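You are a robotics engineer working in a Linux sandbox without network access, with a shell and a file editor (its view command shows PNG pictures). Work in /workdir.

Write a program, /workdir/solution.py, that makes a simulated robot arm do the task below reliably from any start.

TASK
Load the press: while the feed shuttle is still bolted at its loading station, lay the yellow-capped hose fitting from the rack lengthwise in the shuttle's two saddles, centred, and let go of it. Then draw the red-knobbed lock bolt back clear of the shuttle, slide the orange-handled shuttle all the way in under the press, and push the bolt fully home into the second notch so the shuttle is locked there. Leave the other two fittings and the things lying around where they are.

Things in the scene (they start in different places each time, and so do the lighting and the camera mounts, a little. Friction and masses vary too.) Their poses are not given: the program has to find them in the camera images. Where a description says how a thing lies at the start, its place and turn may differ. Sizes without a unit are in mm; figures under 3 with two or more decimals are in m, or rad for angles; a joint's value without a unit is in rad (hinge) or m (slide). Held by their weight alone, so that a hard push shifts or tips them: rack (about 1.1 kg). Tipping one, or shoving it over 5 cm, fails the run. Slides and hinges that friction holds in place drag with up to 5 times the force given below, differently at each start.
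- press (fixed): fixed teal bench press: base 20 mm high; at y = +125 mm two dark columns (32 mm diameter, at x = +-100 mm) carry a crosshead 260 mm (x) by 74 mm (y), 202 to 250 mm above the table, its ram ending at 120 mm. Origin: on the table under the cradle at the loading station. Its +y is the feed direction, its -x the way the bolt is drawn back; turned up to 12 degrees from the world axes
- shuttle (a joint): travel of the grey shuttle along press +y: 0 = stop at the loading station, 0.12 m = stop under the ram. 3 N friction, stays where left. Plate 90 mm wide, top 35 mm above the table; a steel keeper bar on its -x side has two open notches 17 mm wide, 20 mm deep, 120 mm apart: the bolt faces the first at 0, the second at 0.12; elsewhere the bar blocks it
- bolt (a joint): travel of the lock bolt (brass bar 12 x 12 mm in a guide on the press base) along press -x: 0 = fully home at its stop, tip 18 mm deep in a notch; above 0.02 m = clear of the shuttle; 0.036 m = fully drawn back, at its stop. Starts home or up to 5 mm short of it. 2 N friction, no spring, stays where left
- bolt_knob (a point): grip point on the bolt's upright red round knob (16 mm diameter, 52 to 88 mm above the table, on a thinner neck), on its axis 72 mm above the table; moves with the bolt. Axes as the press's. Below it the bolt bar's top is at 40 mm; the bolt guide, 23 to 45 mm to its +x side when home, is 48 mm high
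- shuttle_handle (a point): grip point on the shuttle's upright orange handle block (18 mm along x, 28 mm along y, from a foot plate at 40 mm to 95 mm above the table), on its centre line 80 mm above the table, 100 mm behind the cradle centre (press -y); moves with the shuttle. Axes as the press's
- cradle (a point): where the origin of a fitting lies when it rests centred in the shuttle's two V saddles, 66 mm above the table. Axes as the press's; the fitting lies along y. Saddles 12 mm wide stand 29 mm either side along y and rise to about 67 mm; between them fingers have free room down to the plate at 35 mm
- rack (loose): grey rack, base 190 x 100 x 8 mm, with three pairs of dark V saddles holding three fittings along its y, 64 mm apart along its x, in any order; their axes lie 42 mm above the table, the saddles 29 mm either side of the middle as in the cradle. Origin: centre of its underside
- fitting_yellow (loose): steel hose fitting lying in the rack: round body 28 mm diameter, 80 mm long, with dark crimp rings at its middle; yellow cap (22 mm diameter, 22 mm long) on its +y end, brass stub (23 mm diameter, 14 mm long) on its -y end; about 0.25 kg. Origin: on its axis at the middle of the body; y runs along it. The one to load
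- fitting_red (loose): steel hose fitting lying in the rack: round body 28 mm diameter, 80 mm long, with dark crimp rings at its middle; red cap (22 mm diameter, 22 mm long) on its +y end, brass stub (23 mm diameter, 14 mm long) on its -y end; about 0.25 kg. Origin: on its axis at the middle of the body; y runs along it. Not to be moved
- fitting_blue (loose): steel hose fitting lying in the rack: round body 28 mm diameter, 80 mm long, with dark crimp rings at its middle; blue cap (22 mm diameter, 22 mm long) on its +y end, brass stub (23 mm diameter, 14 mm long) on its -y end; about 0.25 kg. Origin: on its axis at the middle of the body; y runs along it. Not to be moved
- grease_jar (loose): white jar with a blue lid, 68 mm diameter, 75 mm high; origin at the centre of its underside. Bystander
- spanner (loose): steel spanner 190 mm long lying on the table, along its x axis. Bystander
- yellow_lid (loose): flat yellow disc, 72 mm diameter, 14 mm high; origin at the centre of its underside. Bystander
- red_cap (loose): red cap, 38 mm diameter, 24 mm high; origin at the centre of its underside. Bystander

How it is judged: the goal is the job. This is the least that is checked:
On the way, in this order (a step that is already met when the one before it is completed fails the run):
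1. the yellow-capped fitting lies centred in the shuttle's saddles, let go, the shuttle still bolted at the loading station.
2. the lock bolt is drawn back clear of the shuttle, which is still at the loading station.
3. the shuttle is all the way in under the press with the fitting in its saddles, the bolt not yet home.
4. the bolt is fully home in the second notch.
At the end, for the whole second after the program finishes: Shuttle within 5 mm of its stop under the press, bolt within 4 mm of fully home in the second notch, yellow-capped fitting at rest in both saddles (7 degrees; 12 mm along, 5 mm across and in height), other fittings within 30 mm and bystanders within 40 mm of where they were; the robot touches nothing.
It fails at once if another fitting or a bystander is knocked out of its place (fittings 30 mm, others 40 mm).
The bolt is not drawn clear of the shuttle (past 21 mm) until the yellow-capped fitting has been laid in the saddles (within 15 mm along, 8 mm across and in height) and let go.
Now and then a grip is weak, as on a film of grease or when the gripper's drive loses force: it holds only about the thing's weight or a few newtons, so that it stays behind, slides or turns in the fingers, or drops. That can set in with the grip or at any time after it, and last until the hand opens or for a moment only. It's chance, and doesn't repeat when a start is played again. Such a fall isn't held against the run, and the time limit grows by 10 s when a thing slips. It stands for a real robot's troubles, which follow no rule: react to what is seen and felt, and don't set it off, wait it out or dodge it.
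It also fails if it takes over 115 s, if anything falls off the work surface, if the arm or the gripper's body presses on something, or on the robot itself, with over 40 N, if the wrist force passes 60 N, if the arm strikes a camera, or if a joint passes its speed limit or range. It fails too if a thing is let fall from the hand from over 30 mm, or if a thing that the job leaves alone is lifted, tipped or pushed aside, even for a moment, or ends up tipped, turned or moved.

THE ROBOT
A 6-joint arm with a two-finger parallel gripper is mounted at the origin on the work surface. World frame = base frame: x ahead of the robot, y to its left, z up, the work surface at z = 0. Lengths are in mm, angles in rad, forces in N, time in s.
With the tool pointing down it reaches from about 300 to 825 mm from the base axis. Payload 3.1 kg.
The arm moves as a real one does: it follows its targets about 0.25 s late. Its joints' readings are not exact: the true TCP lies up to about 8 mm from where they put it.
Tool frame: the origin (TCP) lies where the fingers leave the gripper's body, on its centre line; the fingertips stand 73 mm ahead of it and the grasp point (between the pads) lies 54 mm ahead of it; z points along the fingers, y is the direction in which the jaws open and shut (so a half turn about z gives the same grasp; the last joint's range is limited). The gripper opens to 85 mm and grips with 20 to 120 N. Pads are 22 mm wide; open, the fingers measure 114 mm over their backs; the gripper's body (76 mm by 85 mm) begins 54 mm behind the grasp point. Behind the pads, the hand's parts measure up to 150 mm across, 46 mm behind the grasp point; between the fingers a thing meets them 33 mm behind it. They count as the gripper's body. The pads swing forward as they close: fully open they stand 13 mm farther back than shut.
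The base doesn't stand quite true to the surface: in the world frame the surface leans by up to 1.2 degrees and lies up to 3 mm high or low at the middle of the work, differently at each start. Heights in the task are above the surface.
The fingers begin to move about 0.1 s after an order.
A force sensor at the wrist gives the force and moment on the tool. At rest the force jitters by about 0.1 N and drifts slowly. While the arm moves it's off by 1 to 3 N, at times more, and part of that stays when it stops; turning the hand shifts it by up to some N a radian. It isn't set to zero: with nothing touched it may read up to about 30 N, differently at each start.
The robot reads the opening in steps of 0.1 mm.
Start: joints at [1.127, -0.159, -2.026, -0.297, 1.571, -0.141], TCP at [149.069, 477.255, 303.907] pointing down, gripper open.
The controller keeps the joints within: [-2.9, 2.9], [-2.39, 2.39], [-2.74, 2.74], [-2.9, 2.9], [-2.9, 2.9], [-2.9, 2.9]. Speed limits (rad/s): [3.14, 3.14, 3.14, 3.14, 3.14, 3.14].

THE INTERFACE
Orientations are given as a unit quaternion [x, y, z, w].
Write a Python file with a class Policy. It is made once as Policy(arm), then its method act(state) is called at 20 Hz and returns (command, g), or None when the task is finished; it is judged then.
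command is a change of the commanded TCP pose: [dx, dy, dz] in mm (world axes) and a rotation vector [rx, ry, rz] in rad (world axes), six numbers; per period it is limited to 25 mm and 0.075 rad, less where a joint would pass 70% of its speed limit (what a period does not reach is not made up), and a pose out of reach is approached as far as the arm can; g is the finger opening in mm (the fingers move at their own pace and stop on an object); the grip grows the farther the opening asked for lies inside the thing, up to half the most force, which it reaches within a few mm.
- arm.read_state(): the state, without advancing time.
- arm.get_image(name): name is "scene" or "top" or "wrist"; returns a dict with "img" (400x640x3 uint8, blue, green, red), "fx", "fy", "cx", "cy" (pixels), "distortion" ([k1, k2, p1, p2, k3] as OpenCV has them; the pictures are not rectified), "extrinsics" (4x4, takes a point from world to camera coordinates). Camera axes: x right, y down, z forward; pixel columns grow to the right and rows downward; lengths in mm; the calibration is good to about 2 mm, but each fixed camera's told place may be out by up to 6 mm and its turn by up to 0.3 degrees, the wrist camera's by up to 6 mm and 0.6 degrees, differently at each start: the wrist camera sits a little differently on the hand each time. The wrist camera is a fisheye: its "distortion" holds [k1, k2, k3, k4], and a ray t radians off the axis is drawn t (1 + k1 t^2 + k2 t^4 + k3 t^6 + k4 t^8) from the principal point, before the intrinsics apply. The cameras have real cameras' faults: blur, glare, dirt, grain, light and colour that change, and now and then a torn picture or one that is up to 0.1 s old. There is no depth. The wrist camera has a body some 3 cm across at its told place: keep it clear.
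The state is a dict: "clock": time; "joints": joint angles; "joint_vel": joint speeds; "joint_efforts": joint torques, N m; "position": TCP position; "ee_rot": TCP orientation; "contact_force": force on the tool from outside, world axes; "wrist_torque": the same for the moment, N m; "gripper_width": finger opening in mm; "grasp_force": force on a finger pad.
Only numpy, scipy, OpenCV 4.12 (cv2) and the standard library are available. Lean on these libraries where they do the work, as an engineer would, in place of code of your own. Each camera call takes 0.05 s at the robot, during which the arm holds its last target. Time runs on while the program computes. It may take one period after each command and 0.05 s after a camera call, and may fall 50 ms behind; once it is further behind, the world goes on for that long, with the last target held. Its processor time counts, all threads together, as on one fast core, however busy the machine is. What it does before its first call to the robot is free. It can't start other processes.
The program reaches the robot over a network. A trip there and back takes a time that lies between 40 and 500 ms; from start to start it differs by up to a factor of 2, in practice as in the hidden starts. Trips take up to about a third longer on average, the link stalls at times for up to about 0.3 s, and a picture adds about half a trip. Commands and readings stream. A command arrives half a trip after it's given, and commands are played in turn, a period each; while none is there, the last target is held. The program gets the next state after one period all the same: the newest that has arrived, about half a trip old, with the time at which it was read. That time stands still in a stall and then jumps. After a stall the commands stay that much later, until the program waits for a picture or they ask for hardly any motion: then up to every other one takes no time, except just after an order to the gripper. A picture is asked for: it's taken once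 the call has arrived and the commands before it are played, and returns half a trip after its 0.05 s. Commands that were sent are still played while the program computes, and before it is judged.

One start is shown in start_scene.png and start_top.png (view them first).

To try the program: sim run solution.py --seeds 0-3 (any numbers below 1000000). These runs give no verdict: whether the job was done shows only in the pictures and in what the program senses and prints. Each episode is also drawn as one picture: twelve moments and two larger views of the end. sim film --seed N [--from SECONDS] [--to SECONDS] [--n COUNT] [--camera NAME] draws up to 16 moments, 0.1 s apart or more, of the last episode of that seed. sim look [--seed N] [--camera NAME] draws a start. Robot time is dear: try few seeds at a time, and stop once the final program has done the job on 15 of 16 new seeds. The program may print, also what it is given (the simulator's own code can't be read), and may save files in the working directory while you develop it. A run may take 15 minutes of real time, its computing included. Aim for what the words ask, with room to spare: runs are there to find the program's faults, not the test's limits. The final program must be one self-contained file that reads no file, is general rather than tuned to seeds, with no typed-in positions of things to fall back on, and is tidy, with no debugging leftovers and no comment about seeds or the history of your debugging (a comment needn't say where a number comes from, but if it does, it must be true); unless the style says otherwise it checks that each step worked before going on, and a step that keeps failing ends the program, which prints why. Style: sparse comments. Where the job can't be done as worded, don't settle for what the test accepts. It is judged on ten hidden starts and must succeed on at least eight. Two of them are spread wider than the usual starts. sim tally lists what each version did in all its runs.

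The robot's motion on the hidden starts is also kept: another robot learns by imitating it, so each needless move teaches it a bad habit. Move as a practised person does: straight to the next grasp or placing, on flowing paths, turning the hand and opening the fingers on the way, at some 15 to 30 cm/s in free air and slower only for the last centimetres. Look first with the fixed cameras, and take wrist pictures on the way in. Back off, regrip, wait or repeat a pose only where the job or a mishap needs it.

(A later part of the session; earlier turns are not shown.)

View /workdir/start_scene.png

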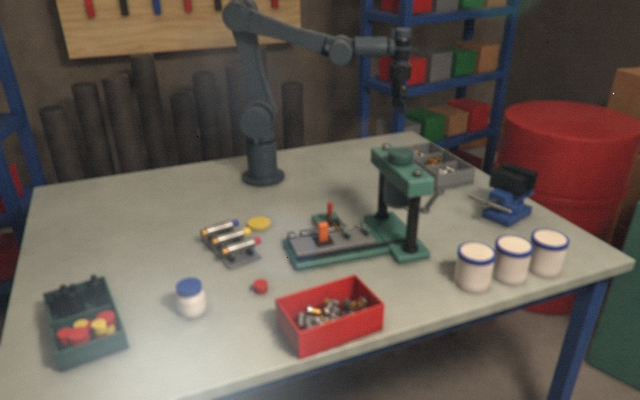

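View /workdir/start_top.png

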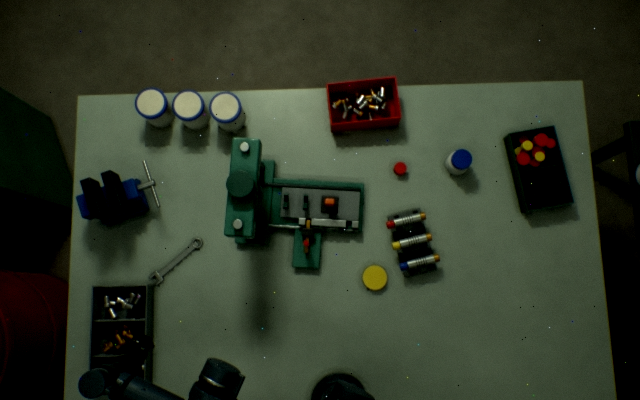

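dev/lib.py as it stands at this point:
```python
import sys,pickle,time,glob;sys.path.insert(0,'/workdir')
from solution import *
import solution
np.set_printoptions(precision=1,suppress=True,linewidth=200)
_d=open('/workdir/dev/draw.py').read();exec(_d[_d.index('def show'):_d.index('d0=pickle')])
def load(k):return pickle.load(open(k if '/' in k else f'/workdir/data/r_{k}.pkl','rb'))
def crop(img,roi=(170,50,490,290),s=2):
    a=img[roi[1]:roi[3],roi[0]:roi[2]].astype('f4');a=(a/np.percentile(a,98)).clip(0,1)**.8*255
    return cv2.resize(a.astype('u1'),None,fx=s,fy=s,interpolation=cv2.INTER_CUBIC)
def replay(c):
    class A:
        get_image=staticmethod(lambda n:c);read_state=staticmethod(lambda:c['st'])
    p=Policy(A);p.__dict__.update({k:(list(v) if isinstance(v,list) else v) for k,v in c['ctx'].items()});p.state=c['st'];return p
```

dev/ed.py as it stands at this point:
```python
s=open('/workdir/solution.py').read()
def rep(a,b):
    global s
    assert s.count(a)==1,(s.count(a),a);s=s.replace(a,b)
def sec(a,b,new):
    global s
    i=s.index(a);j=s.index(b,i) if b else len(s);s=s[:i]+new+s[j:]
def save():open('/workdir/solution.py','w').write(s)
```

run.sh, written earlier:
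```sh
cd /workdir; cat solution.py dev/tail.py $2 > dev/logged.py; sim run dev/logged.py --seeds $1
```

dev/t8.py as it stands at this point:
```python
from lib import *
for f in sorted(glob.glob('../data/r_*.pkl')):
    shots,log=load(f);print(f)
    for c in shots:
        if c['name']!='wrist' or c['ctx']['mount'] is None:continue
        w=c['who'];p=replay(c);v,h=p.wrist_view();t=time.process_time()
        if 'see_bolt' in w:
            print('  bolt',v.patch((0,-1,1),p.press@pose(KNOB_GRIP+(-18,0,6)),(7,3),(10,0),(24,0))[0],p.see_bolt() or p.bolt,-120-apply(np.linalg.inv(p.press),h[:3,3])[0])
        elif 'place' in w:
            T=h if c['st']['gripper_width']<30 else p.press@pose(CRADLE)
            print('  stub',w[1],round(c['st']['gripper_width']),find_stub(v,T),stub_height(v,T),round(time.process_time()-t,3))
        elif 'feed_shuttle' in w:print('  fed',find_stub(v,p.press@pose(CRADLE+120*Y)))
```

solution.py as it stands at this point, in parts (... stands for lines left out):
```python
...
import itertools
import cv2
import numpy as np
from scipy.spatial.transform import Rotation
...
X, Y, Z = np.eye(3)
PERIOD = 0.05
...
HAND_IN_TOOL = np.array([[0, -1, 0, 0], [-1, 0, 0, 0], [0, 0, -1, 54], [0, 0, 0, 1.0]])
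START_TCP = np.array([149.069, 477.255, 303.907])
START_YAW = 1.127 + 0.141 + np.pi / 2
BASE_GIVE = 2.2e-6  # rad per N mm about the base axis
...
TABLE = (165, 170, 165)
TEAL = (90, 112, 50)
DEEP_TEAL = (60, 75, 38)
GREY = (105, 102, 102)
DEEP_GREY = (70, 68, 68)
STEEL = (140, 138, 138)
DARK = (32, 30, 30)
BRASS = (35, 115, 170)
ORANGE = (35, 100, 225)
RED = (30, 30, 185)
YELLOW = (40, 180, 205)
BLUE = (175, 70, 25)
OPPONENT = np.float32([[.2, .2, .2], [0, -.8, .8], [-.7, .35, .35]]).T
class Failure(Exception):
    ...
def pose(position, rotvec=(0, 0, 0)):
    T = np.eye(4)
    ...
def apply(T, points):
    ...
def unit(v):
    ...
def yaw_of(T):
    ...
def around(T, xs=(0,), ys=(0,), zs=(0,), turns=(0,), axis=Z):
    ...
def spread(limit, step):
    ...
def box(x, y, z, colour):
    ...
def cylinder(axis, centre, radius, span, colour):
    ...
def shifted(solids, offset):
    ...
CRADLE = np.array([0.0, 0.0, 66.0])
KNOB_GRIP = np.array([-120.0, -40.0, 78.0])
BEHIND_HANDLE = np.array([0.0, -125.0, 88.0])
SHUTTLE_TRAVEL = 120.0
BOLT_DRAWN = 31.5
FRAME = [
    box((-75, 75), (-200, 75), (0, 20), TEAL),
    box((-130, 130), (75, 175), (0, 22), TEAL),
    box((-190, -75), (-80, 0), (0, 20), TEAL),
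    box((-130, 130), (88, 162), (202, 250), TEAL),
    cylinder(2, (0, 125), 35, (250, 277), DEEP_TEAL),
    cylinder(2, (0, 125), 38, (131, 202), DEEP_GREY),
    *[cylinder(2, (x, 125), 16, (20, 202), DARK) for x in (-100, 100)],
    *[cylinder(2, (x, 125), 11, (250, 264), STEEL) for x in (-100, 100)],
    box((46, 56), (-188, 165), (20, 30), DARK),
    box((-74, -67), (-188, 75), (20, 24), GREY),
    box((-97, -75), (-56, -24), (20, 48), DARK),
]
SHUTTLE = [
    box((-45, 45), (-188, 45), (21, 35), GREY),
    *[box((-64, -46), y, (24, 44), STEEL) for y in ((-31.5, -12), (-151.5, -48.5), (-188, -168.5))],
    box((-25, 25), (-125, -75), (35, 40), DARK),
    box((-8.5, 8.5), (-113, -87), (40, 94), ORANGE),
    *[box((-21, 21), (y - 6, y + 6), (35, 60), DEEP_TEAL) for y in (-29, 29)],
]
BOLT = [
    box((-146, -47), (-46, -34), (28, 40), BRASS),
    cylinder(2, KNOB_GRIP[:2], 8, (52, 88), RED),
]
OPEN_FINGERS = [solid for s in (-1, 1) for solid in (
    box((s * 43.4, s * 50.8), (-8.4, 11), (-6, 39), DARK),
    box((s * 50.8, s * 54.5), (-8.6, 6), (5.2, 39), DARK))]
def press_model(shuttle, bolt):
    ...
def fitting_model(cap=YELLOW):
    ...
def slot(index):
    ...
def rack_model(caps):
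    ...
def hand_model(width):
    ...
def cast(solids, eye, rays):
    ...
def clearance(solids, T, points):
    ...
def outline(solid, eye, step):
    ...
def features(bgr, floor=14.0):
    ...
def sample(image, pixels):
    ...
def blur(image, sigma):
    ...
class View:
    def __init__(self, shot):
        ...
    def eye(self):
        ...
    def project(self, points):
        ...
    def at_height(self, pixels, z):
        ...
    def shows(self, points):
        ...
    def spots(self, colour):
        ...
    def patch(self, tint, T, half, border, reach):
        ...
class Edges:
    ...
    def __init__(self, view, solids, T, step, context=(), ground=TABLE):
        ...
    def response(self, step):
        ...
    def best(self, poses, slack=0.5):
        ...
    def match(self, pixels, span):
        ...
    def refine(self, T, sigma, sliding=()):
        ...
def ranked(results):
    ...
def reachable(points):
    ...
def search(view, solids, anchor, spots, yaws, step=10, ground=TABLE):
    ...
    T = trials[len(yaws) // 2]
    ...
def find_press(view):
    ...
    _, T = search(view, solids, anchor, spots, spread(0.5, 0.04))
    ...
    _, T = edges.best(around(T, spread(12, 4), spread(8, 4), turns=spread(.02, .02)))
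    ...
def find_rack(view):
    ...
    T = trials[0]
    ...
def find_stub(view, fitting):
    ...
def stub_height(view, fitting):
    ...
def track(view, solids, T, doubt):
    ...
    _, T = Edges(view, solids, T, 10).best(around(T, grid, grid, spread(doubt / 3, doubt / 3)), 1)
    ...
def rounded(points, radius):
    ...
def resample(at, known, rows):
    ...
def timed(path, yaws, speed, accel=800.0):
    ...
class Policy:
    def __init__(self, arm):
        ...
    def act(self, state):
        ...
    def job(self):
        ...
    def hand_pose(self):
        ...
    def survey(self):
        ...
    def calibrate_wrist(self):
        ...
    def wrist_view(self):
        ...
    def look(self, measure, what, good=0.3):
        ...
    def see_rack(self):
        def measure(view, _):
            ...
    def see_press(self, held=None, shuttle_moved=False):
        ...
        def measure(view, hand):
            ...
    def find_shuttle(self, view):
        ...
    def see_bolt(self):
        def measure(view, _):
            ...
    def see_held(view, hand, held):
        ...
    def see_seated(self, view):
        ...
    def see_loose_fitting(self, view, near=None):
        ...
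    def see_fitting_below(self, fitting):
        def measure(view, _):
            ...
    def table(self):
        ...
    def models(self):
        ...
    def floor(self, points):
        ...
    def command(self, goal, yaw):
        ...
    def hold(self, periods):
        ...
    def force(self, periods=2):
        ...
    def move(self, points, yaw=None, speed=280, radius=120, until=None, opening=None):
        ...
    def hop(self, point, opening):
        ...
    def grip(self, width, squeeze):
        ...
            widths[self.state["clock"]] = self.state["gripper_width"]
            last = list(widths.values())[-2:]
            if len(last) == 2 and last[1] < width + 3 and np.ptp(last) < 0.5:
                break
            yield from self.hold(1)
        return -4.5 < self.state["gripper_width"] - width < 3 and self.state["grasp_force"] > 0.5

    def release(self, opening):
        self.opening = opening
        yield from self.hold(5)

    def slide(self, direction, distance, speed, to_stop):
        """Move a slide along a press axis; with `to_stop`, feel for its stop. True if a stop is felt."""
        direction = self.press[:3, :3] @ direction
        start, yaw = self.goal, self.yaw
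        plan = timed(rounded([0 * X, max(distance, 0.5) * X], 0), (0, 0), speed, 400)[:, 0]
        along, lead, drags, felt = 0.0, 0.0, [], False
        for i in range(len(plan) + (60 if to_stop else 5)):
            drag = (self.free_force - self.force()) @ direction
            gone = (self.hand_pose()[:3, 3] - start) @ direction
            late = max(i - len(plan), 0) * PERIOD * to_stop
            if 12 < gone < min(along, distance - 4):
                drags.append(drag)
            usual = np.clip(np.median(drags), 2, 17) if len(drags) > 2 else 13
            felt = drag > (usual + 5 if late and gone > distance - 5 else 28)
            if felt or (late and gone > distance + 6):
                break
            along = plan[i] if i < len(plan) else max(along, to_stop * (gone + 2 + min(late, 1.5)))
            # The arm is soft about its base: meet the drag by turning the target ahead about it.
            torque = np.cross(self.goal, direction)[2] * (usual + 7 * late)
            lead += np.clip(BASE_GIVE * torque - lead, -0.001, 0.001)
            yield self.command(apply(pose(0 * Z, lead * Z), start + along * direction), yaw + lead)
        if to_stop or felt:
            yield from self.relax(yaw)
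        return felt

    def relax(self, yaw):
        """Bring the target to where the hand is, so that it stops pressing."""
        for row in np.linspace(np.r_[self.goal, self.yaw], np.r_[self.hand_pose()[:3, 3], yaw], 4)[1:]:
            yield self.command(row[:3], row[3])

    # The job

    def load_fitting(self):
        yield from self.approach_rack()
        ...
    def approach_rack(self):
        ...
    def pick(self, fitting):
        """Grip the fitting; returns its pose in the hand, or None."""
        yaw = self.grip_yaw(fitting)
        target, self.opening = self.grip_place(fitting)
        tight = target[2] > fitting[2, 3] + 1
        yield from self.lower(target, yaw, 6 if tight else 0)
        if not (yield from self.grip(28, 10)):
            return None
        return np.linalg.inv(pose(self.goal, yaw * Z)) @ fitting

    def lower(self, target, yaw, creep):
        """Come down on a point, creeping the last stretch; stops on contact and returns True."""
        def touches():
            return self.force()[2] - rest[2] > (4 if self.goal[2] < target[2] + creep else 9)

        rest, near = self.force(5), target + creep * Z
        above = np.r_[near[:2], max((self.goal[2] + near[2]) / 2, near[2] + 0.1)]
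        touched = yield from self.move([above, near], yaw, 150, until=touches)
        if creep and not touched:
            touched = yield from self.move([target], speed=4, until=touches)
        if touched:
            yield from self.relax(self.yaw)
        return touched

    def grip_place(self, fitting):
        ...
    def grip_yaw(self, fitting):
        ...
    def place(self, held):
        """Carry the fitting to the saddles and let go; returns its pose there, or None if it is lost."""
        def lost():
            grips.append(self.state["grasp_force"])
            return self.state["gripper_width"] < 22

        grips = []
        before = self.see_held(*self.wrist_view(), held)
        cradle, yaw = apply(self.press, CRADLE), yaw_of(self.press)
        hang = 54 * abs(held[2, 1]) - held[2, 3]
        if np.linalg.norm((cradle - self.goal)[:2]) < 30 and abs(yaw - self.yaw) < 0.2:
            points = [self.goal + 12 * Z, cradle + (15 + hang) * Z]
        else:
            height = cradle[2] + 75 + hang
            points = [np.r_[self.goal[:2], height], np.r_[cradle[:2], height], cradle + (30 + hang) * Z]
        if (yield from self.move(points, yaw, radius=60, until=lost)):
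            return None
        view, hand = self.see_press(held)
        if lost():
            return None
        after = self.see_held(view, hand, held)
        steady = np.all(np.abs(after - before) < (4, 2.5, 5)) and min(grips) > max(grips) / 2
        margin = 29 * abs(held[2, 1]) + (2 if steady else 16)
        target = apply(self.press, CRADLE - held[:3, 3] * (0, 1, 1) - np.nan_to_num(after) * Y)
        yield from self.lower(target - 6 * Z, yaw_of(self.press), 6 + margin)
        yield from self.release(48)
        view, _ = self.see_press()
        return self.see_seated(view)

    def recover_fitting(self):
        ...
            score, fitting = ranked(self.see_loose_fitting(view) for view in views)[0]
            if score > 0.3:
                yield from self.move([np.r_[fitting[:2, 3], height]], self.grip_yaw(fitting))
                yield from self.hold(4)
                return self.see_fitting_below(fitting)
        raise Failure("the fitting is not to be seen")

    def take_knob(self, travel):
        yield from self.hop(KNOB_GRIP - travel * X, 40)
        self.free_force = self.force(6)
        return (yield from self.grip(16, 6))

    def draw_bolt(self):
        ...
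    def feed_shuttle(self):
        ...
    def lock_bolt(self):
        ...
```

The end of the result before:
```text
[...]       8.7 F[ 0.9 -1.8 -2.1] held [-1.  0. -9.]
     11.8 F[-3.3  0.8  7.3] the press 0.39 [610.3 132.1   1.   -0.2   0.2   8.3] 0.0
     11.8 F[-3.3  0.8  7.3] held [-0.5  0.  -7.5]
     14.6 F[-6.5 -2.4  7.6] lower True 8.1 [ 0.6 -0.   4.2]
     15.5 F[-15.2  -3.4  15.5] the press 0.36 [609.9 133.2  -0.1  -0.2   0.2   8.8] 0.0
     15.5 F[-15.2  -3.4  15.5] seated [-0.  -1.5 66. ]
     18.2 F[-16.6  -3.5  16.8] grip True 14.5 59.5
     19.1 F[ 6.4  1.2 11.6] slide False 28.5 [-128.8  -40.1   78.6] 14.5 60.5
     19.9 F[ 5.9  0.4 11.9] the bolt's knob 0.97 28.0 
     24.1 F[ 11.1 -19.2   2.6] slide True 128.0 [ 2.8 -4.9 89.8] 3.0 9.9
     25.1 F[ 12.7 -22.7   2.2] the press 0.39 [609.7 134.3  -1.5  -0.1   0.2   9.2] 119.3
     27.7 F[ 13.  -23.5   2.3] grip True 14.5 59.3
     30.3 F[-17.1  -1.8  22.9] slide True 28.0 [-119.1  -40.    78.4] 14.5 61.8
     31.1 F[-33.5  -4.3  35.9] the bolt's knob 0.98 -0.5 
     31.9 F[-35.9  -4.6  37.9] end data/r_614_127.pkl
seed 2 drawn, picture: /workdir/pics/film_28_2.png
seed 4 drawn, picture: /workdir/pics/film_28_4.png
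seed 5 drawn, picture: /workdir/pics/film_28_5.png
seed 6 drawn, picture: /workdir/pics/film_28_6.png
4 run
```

```bash
cd /workdir/dev; cat > t9.py <<'E'
from lib import *
shots,log=load(sys.argv[1]);P=np.linalg.inv(shots[-1]['ctx']['press']);f0=log[-1][0]['contact_force']
for a,b in zip(sys.argv[2::2],sys.argv[3::2]):
  for st,c,y,g in [l for l in log if float(a)<l[0]['clock']<float(b)][::2]:print(f"{st['clock']:.2f}",apply(P,c-54*Z),apply(P,st['position']-54*Z),apply(P,(pose(st['position'],Rotation.from_quat(st['ee_rot']).as_rotvec())@HAND_IN_TOOL)[:3,3])[:1],P[:3,:3]@(st['contact_force']-f0),g,round(st['gripper_width'],1))
  print()
E
python3 t9.py 614_127 18 20.1 27.6 31.2; python3 t9.py 642_59 11.6 13.7
```

```text
18.02 [-123.1  -40.4   79. ] [-122.8  -40.4   79.9] [-122.8] [-0.3  0.  -0.4] 10 22.3
18.12 [-123.1  -40.4   79. ] [-122.5  -40.5   79.8] [-122.4] [ 7.1 -0.5 -4.7] 10 16.4
18.19 [-124.   -40.4   79. ] [-122.6  -40.5   79.8] [-122.5] [0.3 0.5 5.2] 10 14.5
18.30 [-128.6  -40.4   79. ] [-122.6  -40.5   79.8] [-122.5] [1.6 0.2 2.5] 10 14.5
18.41 [-134.4  -40.4   79. ] [-122.6  -40.5   79.8] [-122.5] [1.3 0.3 2.9] 10 14.5
18.49 [-140.2  -40.4   79. ] [-122.6  -40.5   79.7] [-122.5] [1.1 0.5 5.9] 10 14.5
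18.61 [-145.7  -40.4   79. ] [-122.6  -40.5   79.7] [-122.5] [0.5 0.5 6.6] 10 14.5
18.68 [-149.3  -40.3   79. ] [-122.6  -40.5   79.7] [-122.5] [0.4 0.4 6.7] 10 14.5
18.81 [-151.6  -40.3   79. ] [-122.7  -40.5   79.7] [-122.5] [2.5 0.3 6.2] 10 14.5
18.91 [-151.6  -40.3   79. ] [-123.2  -40.5   79.6] [-122.9] [ 6.3  0.1 10.2] 10 14.5
19.00 [-151.6  -40.3   79. ] [-125.6  -40.5   79.6] [-125.3] [ 6.   0.7 11.8] 10 14.5
19.08 [-151.6  -40.3   79. ] [-129.1  -40.5   79.6] [-128.8] [ 5.8  0.9 12. ] 40 14.5
19.21 [-151.6  -40.3   79. ] [-135.3  -40.5   79.7] [-135.1] [ 5.4  0.8 11.2] 40 14.5
19.31 [-151.6  -40.3   79. ] [-140.2  -40.5   79.7] [-139.9] [ 6.1  0.9 11.3] 40 14.5
20.00 [-151.6  -40.4   83.8] [-151.3  -40.4   78.6] [-151.3] [0.  0.2 0.2] 40 40.0
20.09 [-151.6  -40.4   96.1] [-151.5  -40.4   78.7] [-151.5] [-0.2 -0.  -0.5] 40 40.0

27.68 [-148.  -40.   78.] [-147.7  -40.    78.9] [-147.6] [-5.1 -0.3  6.7] 10 14.5
27.77 [-145.4  -40.    78. ] [-147.7  -40.    78.9] [-147.6] [-5.8 -0.2  8.1] 10 14.5
27.86 [-142.1  -40.    78. ] [-147.7  -40.    78.9] [-147.6] [-5.5 -0.2  7.3] 10 14.5
27.98 [-138.8  -40.    78. ] [-147.7  -40.    78.9] [-147.6] [-5.3 -0.3  7.4] 10 14.5
28.07 [-135.4  -40.    78. ] [-147.7  -40.    78.9] [-147.6] [-5.4 -0.3  7.4] 10 14.5
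28.17 [-132.1  -40.    78. ] [-147.7  -40.    78.9] [-147.6] [-5.4 -0.2  7.5] 10 14.5
28.27 [-128.8  -40.    78. ] [-147.6  -40.    78.9] [-147.5] [-6.4  0.  11.3] 10 14.5
28.38 [-125.4  -40.    78. ] [-147.1  -40.    78.7] [-146.9] [-6.6 -0.1 19.2] 10 14.5
28.47 [-122.2  -40.    78. ] [-145.4  -40.    78.7] [-145.2] [-6.3  0.4 18.3] 10 14.5
28.57 [-120.  -40.   78.] [-142.5  -40.    78.7] [-142.3] [-6.6  0.  16.5] 10 14.5
28.68 [-120.  -40.   78.] [-139.4  -40.    78.7] [-139.1] [-6.7  0.2 15. ] 10 14.5
28.77 [-120.  -40.   78.] [-136.2  -39.9   78.7] [-135.9] [-6.4  0.7 13.5] 10 14.5
28.88 [-120.  -40.   78.] [-132.6  -40.    78.6] [-132.3] [-6.3  1.5 14.2] 10 14.5
28.97 [-120.  -40.   78.] [-129.9  -40.    78.6] [-129.6] [-6.6  1.9 14.4] 10 14.5
29.06 [-120.  -40.   78.] [-126.9  -40.    78.6] [-126.7] [-6.2  1.9 13.9] 10 14.5
29.18 [-120.  -40.   78.] [-123.9  -40.    78.6] [-123.6] [-5.9  1.5 13.9] 10 14.5
29.25 [-119.7  -40.    78. ] [-122.7  -40.    78.6] [-122.4] [-6.6  1.3 14.3] 10 14.5
29.38 [-118.6  -40.    78. ] [-121.6  -40.    78.6] [-121.3] [-6.4  1.7 14.1] 10 14.5
29.48 [-118.1  -40.    78. ] [-121.2  -40.    78.6] [-121.] [-6.3  1.5 14.4] 10 14.5
29.56 [-117.8  -40.    78. ] [-121.1  -40.    78.6] [-120.8] [-6.3  1.6 14.3] 10 14.5
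29.67 [-117.7  -40.    78. ] [-121.   -40.    78.5] [-120.7] [-6.1  1.7 14.1] 10 14.5
29.77 [-117.4  -40.    78. ] [-120.9  -40.    78.5] [-120.6] [-6.5  1.3 14.1] 10 14.5
29.88 [-116.9  -40.    78. ] [-120.4  -40.    78.5] [-120.2] [-6.3  1.6 14.2] 10 14.5
29.98 [-116.2  -40.    78. ] [-119.9  -40.    78.5] [-119.6] [-6.1  1.5 14.3] 10 14.5
30.08 [-115.7  -40.    78. ] [-119.4  -40.    78.5] [-119.2] [-9.2  1.7 16.3] 10 14.5
30.18 [-116.8  -40.    78.2] [-119.4  -40.    78.5] [-119.1] [-14.2   2.1  20.3] 10 14.5
30.26 [-119.1  -40.    78.5] [-119.3  -40.    78.4] [-119.1] [-17.3   2.1  23. ] 10 14.5
30.38 [-119.1  -40.    78.5] [-119.2  -39.9   78.4] [-119.] [-23.   2.  27.] 40 14.5
30.48 [-119.1  -40.    78.5] [-119.1  -39.9   78.3] [-119.] [-29.9   2.1  32.6] 40 14.5
30.56 [-119.1  -40.    79.9] [-119.   -39.9   78.3] [-118.9] [-36.4   2.1  37.8] 40 14.5

11.77 [-1.3 -5.3 93.4] [ -0.2  -6.8 101.3] [0.1] [ 0.3  1.8 -3. ] 18 26.2
11.86 [-0.2 -2.7 83.6] [-0.9 -6.7 99.7] [-0.7] [-0.2  1.5 -2.8] 18 26.2
11.94 [ 0.1 -1.9 76.3] [-1.2 -6.7 99. ] [-1.1] [ 0.1  1.5 -2.5] 18 26.2
12.07 [ 0.1 -1.9 71.8] [-1.4 -6.6 98.2] [-1.3] [-0.   1.7 -2.6] 18 26.2
12.17 [ 0.1 -1.9 69. ] [-1.1 -6.  96.4] [-1.1] [-0.   1.7 -1.8] 18 26.2
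12.27 [ 0.1 -1.9 67.8] [-0.8 -4.7 91.3] [-0.8] [ 0.   2.5 -2.9] 18 26.2
12.37 [ 0.1 -1.9 67.4] [-0.3 -3.4 85. ] [-0.3] [ 1.   1.1 -2.1] 18 26.2
12.47 [ 0.1 -1.9 67. ] [-0.3 -2.6 78.7] [-0.3] [-0.2  1.6 -2.7] 18 26.2
12.57 [ 0.1 -1.9 66.6] [-0.1 -2.3 74.1] [-0.1] [-0.1  1.8 -3. ] 18 26.2
12.67 [ 0.1 -1.9 66.2] [ 0.2 -2.2 71.3] [0.3] [ 1.3  2.3 -1.7] 18 26.2
12.77 [ 0.4 -2.1 67.5] [ 0.8 -2.3 70.5] [0.9] [-3.6  0.9  3.2] 18 26.2
12.87 [ 0.9 -2.4 70.5] [ 0.8 -2.2 70.4] [1.1] [-12.4  -0.5  12.3] 18 26.2
12.96 [ 0.9 -2.4 70.5] [ 0.8 -2.2 70.3] [1.1] [-17.3  -1.3  16.5] 48 26.2
13.06 [ 0.9 -2.4 70.5] [ 0.8 -2.1 70.3] [1.2] [-21.4  -1.9  20. ] 48 26.2
13.16 [ 0.9 -2.4 72. ] [ 0.8 -2.1 70.2] [1.2] [-21.9  -1.7  20.6] 48 26.2
13.68 [ 0.9 -2.5 80.6] [-0.2 -2.9 67.9] [-0.3] [0.1 2.3 0.1] 48 48.0
```

```bash
cd /workdir/dev; cat > t8.py <<'E'
from lib import *
for f in sorted(glob.glob('../data/r_*.pkl')):
    shots,log=load(f)
    i=[i for i,c in enumerate(shots) if c['who'][1]=='place'][0];c=shots[i];p=replay(c);v,h=p.wrist_view()
    e,T=track(v,rack_model(p.caps),p.rack,4);s,T,_=e.refine(T,(4,4,6,.006,.006,.02));y=p.caps.index(YELLOW)
    c2=shots[i+2];P=c2['ctx']['press'];t0=shots[i+1]['st'];z=[l[0]['position'][2]-54 for l in log if l[0]['clock']>t0['clock'] and l[0]['contact_force'][2]>t0['contact_force'][2]+7][0]
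    p2=replay(c2);v2,h2=p2.wrist_view();bad=[track(v2,press_model(0,2),P@pose(d),4) for d in((20,0,0),(0,25,0),(-15,15,0))]
    print(f,y,round(s,2),'close-far',apply(T,slot(y))-apply(p.rack,slot(y)),'hand',round(h[2,3]-p.goal[2],1),'contact',round(z-apply(P,CRADLE)[2],1),[find_stub(v,p.rack@pose(slot(k)))[1][0].item() for k in range(3)],[round(float(e.refine(T,(4,4,1,.004,.004,.006))[0]),2) for e,T in bad])
E
OMP_NUM_THREADS=1 python3 t8.py
```

```text
../data/r_570_215.pkl 0 0.37 close-far [-0.4 -0.2 -0.9] hand 0.7 contact -2.3 [0.0, 0.0, -1.5] [0.13, 0.16, 0.34]
../data/r_571_147.pkl 2 0.38 close-far [ 0.7 -2.4 -0.6] hand 0.1 contact 0.5 [-1.5, -2.0, -1.5] [0.15, 0.14, 0.37]
../data/r_608_-19.pkl 2 0.34 close-far [-1.2  0.4 -1.4] hand 0.8 contact -0.5 [-4.5, -2.0, -1.0] [0.18, 0.17, 0.1]
../data/r_614_127.pkl 0 0.28 close-far [ 2.3 -0.3 -0.3] hand 0.8 contact -1.7 [-0.5, -0.5, -2.5] [0.12, 0.14, 0.3]
../data/r_642_59.pkl 1 0.39 close-far [ 0.2 -0.1 -1.2] hand 0.7 contact 4.6 [0.5, -0.5, -3.5] [0.18, 0.17, 0.38]
../data/r_644_167.pkl 2 0.49 close-far [-0.8 -1.4 -3.9] hand 0.5 contact 1.8 [2.0, 0.0, 0.0] [0.19, 0.19, 0.45]
../data/r_647_143.pkl 0 0.43 close-far [-1.5 -1.8  0.7] hand 0.2 contact 0.2 [-0.5, -1.0, 1.0] [0.22, 0.15, 0.16]
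```

```bash
cd /workdir/dev; python3 - <<'E'
from ed import *
rep('good=0.3','good=0.26')
rep('(2 if steady else 16)','(3 if steady else 16)')
rep('''        if touched:
            yield from self.relax(self.yaw)
''','')
rep('''        yield from self.lower(target, yaw, 6 if tight else 0)
''','''        if (yield from self.lower(target, yaw, 6 if tight else 0)):
            yield from self.relax(yaw, 4 * Z)
''')
rep('''        yield from self.release(48)
''','''        self.opening = 48
        yield from self.relax(self.yaw)
        yield from self.hold(3)
''')
sec('    def release(','    def slide(','')
sec('    def slide(','    # The job','''    def slide(self, direction, distance, speed, to_stop):
        """Move a slide along a press axis; with `to_stop`, feel for its stop. True if a stop is felt."""
        direction = self.press[:3, :3] @ direction
        start, yaw = self.goal, self.yaw
        plan = timed(rounded([0 * X, max(distance, 0.5) * X], 0), (0, 0), speed, 400)[:, 0]
        lead, drags = 0.0, []
        for i in range(len(plan) + (80 if to_stop else 5)):
            drag = (self.free_force - self.force()) @ direction
            gone = (self.hand_pose()[:3, 3] - start) @ direction
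            late = max(i - len(plan), 0) * PERIOD * to_stop
            along = plan[min(i, len(plan) - 1)] + 1.6 * late
            if 12 < gone < min(along, distance - 4):
                drags.append(drag)
            usual = np.clip(np.median(drags), 2, 17) if len(drags) > 1 else 13
            if drag > (usual + 4 if late and gone > distance - 5 else 26):
                return True
            # The arm is soft about its base: meet the drag by turning the target ahead about it.
            torque = np.cross(self.goal, direction)[2] * (usual + 7 * late)
            lead += np.clip(BASE_GIVE * torque - lead, -0.001, 0.001)
            yield self.command(apply(pose(0 * Z, lead * Z), start + along * direction), yaw + lead)
        return False

    def relax(self, yaw, offset=0.0):
        """Bring the target to where the hand is, so that it stops pressing."""
        target = np.r_[self.hand_pose()[:3, 3] + offset, yaw]
        for row in np.linspace(np.r_[self.goal, self.yaw], target, 5)[1:]:
            yield self.command(row[:3], row[3])

''')
sec('    def take_knob',None,'''    def work_bolt(self, start, end, speed):
        """Grip the knob, move the bolt between two travels, let go and look. True if a stop is felt."""
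        yield from self.hop(KNOB_GRIP - start * X, 40)
        self.free_force, felt = self.force(6), False
        if (yield from self.grip(16, 6)):
            yield self.command(np.r_[self.goal[:2], self.hand_pose()[2, 3]], self.yaw)
            direction = X if end == 0 else -X
            felt = yield from self.slide(direction, (start - end) * direction[0], speed, to_stop=end == 0)
        self.opening = 40
        yield from self.relax(yaw_of(self.press)) if felt else self.hold(4)
        self.see_bolt()
        return felt

    def draw_bolt(self):
        for _ in range(4):
            # Gripping a little behind the knob keeps the jaws from forcing the bolt against its stop.
            yield from self.work_bolt(max(self.bolt, 3), BOLT_DRAWN, 60)
            if self.bolt > 24:
                return
        raise Failure("the bolt does not come clear of the shuttle")

    def feed_shuttle(self):
        def reached(point):
            return apply(np.linalg.inv(self.press), point)[1] - BEHIND_HANDLE[1]

        # Pushed with the fingertips: clamped to the handle, the arm binds sideways in the guide.
        gap = -8 * Y
        yield from self.hop(BEHIND_HANDLE + gap, 3)
        self.free_force = self.force(6)
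        for _ in range(3):
            felt = yield from self.slide(Y, SHUTTLE_TRAVEL - reached(self.goal), 110, to_stop=True)
            pushed = reached(self.hand_pose()[:3, 3])
            yield from self.relax(yaw_of(self.press), self.press[:3, :3] @ gap)
            yield from self.hold(3)
            self.see_press(shuttle_moved=True)
            if (self.shuttle + pushed) / 2 > SHUTTLE_TRAVEL - (3 if felt else 0.5):
                return
        raise Failure("the shuttle does not reach its stop under the press")

    def lock_bolt(self):
        for _ in range(4):
            felt = yield from self.work_bolt(self.bolt, 0, 35)
            if self.bolt < (3 if felt else 1):
                return
        raise Failure("the bolt does not go home into the second notch")
''')
save()
E
cat > inject.py <<'E'

_B2=Policy
class Policy(_B2):
    n=0
    def act(s,st):
        r=super().act(st)
        if r is None or s.press is None:return r
        k=round(s.press_fits[0][1,3]);h=s.hand_pose()[:3,3];g=apply(np.linalg.inv(s.press),s.goal)
        mode=min({42:'rack',185:'table',98:'press',59:'near'}.items(),key=lambda a:abs(a[0]-k))[1]
        go=s.opening==18 and st['grasp_force']>20 and dict(rack=s.goal[2]>55,table=g[1]>-215,press=g[1]>-95,near=g[1]>-8)[mode]
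        if go or s.n:s.n+=1
        if 0<s.n<(14 if mode=='rack' else 6):return r[0],34
        return r
E
cd ..; bash dev/run.sh 7-10 dev/inject.py
```

```text
seed 7: ran (47.72 s, 2.17 s of it while the program computed)
  peaks (forces smoothed over 0.04 s; joint_speed as a share of its limit): {'wrist_N': 28.18, 'joint_speed': 0.26}
  printed:
      6.9 F[-1.7 -3.3  0.2] the rack 0.4 [ 539.  -368.9   -8.6   -0.    -0.1    1.3] 0.0
      7.8 F[ 0.2 -1.2 -0.3] lower False 0 [-1.3 -3.8 41.4]
      8.8 F[-2.3  1.4  4.5] grip True 26.4 58.7
      9.3 F[-2.3  1.4  4.5] held [ 1.  -1.5 -7.5]
     10.1 F[ 1.8 -2.2 -2.7] RECOVER [ 555.9 -293.6  140.5]
     10.9 F[-0.9 -1.1 -1. ] loose 0.56 [ 543.5 -360.5   37.4    0.     0.     3.6]
     10.9 F[-0.9 -1.1 -1. ] loose 0.35 [ 655.1 -115.5   61.4    0.     0.     5. ]
     10.9 F[-0.9 -1.1 -1. ] loose 0.58 [ 546.3 -372.1   49.4    0.     0.     3.6]
     13.8 F[-1.4 -1.1 -1.5] loose 0.51 [ 541.9 -371.9   49.4    0.     0.     1.4]
     13.8 F[-1.4 -1.1 -1.5] the fitting 0.56 [ 539.3 -369.5   33.7    0.4    0.     1.5] 
     13.8 F[-1.4 -1.1 -1.5] found [ 539.3 -369.5   33.7    0.4    0.     1.5]
     15.1 F[-0.8 -1.1  1.9] lower False 0 [ 1.6 -1.  45.7]
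     16.0 F[-1.1 -0.6 -1.2] grip True 26.4 58.7
     16.5 F[-1.1 -0.6 -1.2] held [ 1.  -0.5 -8.5]
     17.9 F[-4.2  1.   5.6] RECOVER [ 589.4 -145.6  140.8]
     18.7 F[ 1.4 -1.9  2.1] loose 0.46 [ 392.   -78.     9.4   -0.    -0.  -176.4]
     18.7 F[ 1.4 -1.9  2.1] loose 0.71 [ 541.9 -382.4    9.4    0.     0.     5. ]
     18.7 F[ 1.4 -1.9  2.1] loose 0.58 [ 566.  -371.2   61.4    0.     0.     3.6]
     22.0 F[-0.9 -1.2 -1.8] loose 0.5 [ 542.5 -371.7   49.4    0.     0.     1.4]
     22.0 F[-0.9 -1.2 -1.8] the fitting 0.56 [ 539.9 -367.7   38.9   -3.1   -0.     1.9] 
     22.0 F[-0.9 -1.2 -1.8] found [ 539.9 -367.7   38.9   -3.1   -0.     1.9]
     23.2 F[-0.7 -1.2 -2.1] lower False 0 [-0.1 -4.3 45.1]
     24.1 F[-1.  -1.4  3. ] grip True 26.2 59.5
     24.6 F[-1.  -1.4  3. ] held [  1.5  -0.5 -12.5]
     27.8 F[-5.3  1.1  5.6] the press 0.5 [625.   49.6   0.    0.4  -0.2   8.8] 0.0
     27.8 F[-5.3  1.1  5.6] held [  2.   -0.5 -11.5]
     29.2 F[-1.2  0.1 -4.6] lower True 10.6 [ 0.7 -0.  11. ]
     30.1 F[-12.7   0.1  13.1] the press 0.45 [625.3  49.5  -0.5   0.5  -0.    8.6] 0.0
     30.1 F[-12.7   0.1  13.1] seated [-0.   1.5 66. ]
     32.7 F[-15.   -0.1  15.2] grip True 14.4 59.2
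     33.6 F[3.6 3.  8. ] slide False 28.5 [-137.7  -40.1   78.7] 14.4 59.6
     34.3 F[2.3 3.2 7.8] the bolt's knob 0.93 29.0 
     38.7 F[ -2.8 -14.8   7.7] slide True 128.0 [ 1.7 -5.7 88.2] 3.0 7.1
     39.6 F[ -1.3 -19.6   7. ] the press 0.5 [625.1  50.1  -1.3   0.7  -0.1   8.6] 120.9
     42.2 F[ -1.2 -19.9   6.9] grip True 14.4 59.6
     44.6 F[-8.5  3.7 14.2] slide True 29.0 [-119.7  -40.4   78.9] 14.4 60.7
     45.3 F[-13.    3.3  17.4] the bolt's knob 0.94 -0.5 
     46.1 F[-14.3   3.3  18.6] end data/r_632_42.pkl
seed 8: stopped at 20.71 s: the force at the wrist passed 60 N (20.71 s, 1.99 s of it while the program computed)
  peaks (forces smoothed over 0.04 s; joint_speed as a share of its limit): {'wrist_N': 61.23, 'joint_speed': 0.31}
  printed:
      6.1 F[-4.6  1.8 -1.6] the rack 0.45 [ 543.4 -253.7    0.4   -0.1    0.    -3.1] 0.0
      7.0 F[0.9 2.3 1.3] lower False 0 [-0.5 -1.6 30.8]
      7.8 F[-3.   1.6  0.8] grip True 26.3 58.9
      8.2 F[-3.   1.6  0.8] held [ -0.5   1.5 -17. ]
     10.2 F[-3.   2.4  5.6] RECOVER [604.6 133.4 142.1]
     10.9 F[1.5 3.2 2.6] loose 0.51 [548.5 -59.6  14.7   0.    0.   28.6]
     10.9 F[1.5 3.2 2.6] loose 0.71 [544.2 -66.4  54.7   0.    0.   26.4]
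     10.9 F[1.5 3.2 2.6] loose 0.55 [ 583.4 -163.4   14.7    0.     0.    -1.4]
     14.4 F[ 0.  -7.   0.9] loose 0.54 [548.1 -63.1  28.7   0.    0.   28.6]
     14.4 F[ 0.  -7.   0.9] the fitting 0.54 [548.8 -64.2  28.1  -0.   -0.   29.2] 
     14.4 F[ 0.  -7.   0.9] found [548.8 -64.2  28.1  -0.   -0.   29.2]
     15.7 F[0.3 3.1 1.3] lower False 0 [ 0.1 -3.4 47.1]
     16.6 F[1.8 2.7 0.8] grip True 25.5 59.9
     17.1 F[1.8 2.7 0.8] held [  1.   0. -18.]
     19.7 F[-1.3  1.9  7.1] the press 0.48 [616.  193.5  -1.3  -0.3  -0.2   6.7] 0.0
     19.7 F[-1.3  1.9  7.1] held [  2.   -0.5 -18. ]
seed 9: ran (44.26 s, 2.07 s of it while the program computed)
  peaks (forces smoothed over 0.04 s; joint_speed as a share of its limit): {'wrist_N': 28.29, 'joint_speed': 0.47}
  printed:
      5.9 F[-2.2 -1.7  3.5] the rack 0.29 [ 553.5 -260.    -3.3   -0.1    0.1   15.8] 0.0
      6.8 F[-1.4  0.9 -0.6] lower False 0 [ 1.  -0.8 31.3]
      7.6 F[ 0.1 -1.7 -0.2] grip True 26.4 58.8
      8.0 F[ 0.1 -1.7 -0.2] held [-1.   0.5 -7. ]
     10.1 F[-3.   1.3  5.5] RECOVER [680.6  98.9 105.1]
     11.1 F[-2.4  0.1  0.5] loose 0.37 [643.6 -34.1  64.4   0.    0.   88.6]
     11.1 F[-2.4  0.1  0.5] loose 0.43 [ 225.4 -852.3   12.4    0.     0.    20. ]
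     11.1 F[-2.4  0.1  0.5] loose 0.48 [647.4   5.9  64.4   0.    0.   75. ]
     14.6 F[-2.2 -1.6  0.8] loose 0.29 [634.  -15.6  52.4   0.    0.  106.4]
     14.6 F[-2.2 -1.6  0.8] the fitting 0.33 [634.9 -15.   49.5  -2.3  -3.  108.4] 
     14.6 F[-2.2 -1.6  0.8] found [634.9 -15.   49.5  -2.3  -3.  108.4]
     15.9 F[-2.3 -1.8  1. ] lower False 0 [ 4.5  1.5 37.4]
     16.6 F[-11.2 -13.2  23.3] grip True 29.8 58.2
     17.1 F[-11.2 -13.2  23.3] held [ 8.  -9.5 18. ]
     19.5 F[-12.2 -12.4  22.7] the press 0.34 [672.5 100.8  -3.5  -0.3   0.2   6.7] 0.0
     19.5 F[-12.2 -12.4  22.7] held [  3.5 -16.  -18. ]
     21.4 F[-1.  -3.6  2.1] lower True 23.6 [ 0.9 -1.7 22.3]
     22.3 F[-5.  -6.   8.7] the press 0.37 [672.7 100.8  -4.   -0.3   0.5   6.5] 0.0
     22.3 F[-5.  -6.   8.7] seated [ 0. 19. 66.]
     22.9 F[-5.9 -6.2  9.6] lower False 0 [-2.1 25.8 12.1]
     23.8 F[-2.4 -0.4  3. ] grip True 26.2 58.9
     24.2 F[-2.4 -0.4  3. ] held [  1.5   0.5 -14.5]
     25.1 F[-4.6 -1.   6.1] the press 0.35 [672.9 100.2  -3.2  -0.3   0.4   6.5] 0.0
     25.1 F[-4.6 -1.   6.1] held [  1.5   0.5 -14. ]
     26.4 F[-4.5 -1.   6. ] lower True 9.1 [0.7 1.  9.1]
     27.1 F[-8.9  0.2  8.6] the press 0.33 [671.8 100.5  -3.3  -0.4   0.3   6.8] 0.0
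     27.1 F[-8.9  0.2  8.6] seated [ 0.  3. 66.]
     29.6 F[-9.2 -0.7  9.1] grip True 14.4 59.1
     30.6 F[ 3.9  0.8 10. ] slide False 28.5 [-140.7  -40.1   78.8] 14.4 60.0
     31.2 F[3.2 0.6 9.5] the bolt's knob 0.98 29.0 
     34.9 F[  1.6 -18.2   6.6] slide True 128.0 [ 3.2 -3.4 89.5] 3.0 9.1
     35.7 F[  3.1 -23.    6.2] the press 0.35 [672.  101.9  -3.7  -0.3   0.5   7.2] 118.6
     38.3 F[  3.  -23.3   6.2] grip True 14.5 59.5
     41.4 F[-8.7 -0.4 12.7] slide True 29.0 [-118.9  -40.    78.5] 14.5 60.4
     42.0 F[-12.6  -0.8  15.3] the bolt's knob 0.99 -1.0 
     42.7 F[-13.9  -1.   16.5] end data/r_680_99.pkl
seed 10: ran (37.08 s, 1.46 s of it while the program computed)
  peaks (forces smoothed over 0.04 s; joint_speed as a share of its limit): {'wrist_N': 36.45, 'joint_speed': 0.25}
  printed:
      5.5 F[-2.  -4.2  0.7] the rack 0.46 [ 435.3 -336.    -0.8   -0.3   -0.1   12.2] 0.0
      6.3 F[ 1.5 -0.2 -1.8] lower False 0 [-2.1 -0.5 37.6]
      7.2 F[-4.4 -2.1  0.6] grip True 26.3 59.0
      7.6 F[-4.4 -2.1  0.6] held [ 0.   1.5 -3. ]
     10.8 F[-3.6  0.9  5.8] the press 0.39 [571.2  59.7  -0.6   0.2   0.5  -8. ] 0.0
     10.8 F[-3.6  0.9  5.8] RECOVER [569.8  58.8  97.1]
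     12.0 F[ 2.3 -0.6 -1.4] loose 0.55 [569.5  57.6  65.3   0.    0.   -6.4]
     12.0 F[ 2.3 -0.6 -1.4] loose 0.55 [567.5  56.8  65.3   0.    0.   -6.4]
     12.0 F[ 2.3 -0.6 -1.4] loose 0.45 [561.   58.7  65.3   0.    0.  -11.4]
     14.4 F[ 1.6 -1.  -0.3] loose 0.58 [570.1  56.9  65.3   0.    0.   -6.4]
     14.4 F[ 1.6 -1.  -0.3] the fitting 0.59 [570.2  54.8  64.4  -0.3   0.   -7. ] 
     14.4 F[ 1.6 -1.  -0.3] found [570.2  54.8  64.4  -0.3   0.   -7. ]
     15.4 F[ 1.9 -1.2  0.2] lower False 0 [ 0.2  0.3 40.4]
     16.3 F[ 1.8 -0.2 -1.2] grip True 26.3 58.9
     16.8 F[ 1.8 -0.2 -1.2] held [-1.   0.5 -1. ]
     17.6 F[-4.  -0.5  6.4] the press 0.38 [571.   59.7  -0.9   0.5   0.5  -8. ] 0.0
     17.6 F[-4.  -0.5  6.4] held [-0.5  0.5 -1. ]
     19.4 F[-3.9 -0.4  6.4] lower True 9.1 [0.2 0.6 6.6]
     20.1 F[-16.5  -0.7  15.1] the press 0.38 [570.7  61.5  -0.9   0.4   0.5  -7.9] 0.0
     20.1 F[-16.5  -0.7  15.1] seated [ 0.  -0.5 66. ]
     22.6 F[-17.9  -0.5  16.6] grip True 14.5 59.7
     23.6 F[-6.4 -0.3 10.5] slide False 28.5 [-139.9  -39.9   79.1] 14.5 59.0
     24.2 F[9.8 0.8 2. ] the bolt's knob 0.95 28.5 
     28.1 F[ -8.8 -15.2   4.7] slide True 128.0 [-0.8 -4.  88.4] 3.0 8.4
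     29.0 F[-15.2 -21.6   9.7] the press 0.43 [570.8  60.4  -1.1   0.5   0.5  -7.3] 120.7
     31.4 F[-15.3 -22.2   9.7] grip True 14.5 59.8
     34.1 F[-10.4   4.6  20.6] slide True 28.5 [-119.9  -39.4   78.4] 14.5 61.0
     34.8 F[-15.4   5.2  24.7] the bolt's knob 0.95 -0.5 
     35.5 F[-17.4   5.1  26.3] end data/r_569_59.pkl
seed 7 drawn, picture: /workdir/pics/film_32_7.png
seed 8 drawn, picture: /workdir/pics/film_32_8.png
seed 9 drawn, picture: /workdir/pics/film_32_9.png
seed 10 drawn, picture: /workdir/pics/film_32_10.png
4 run
```

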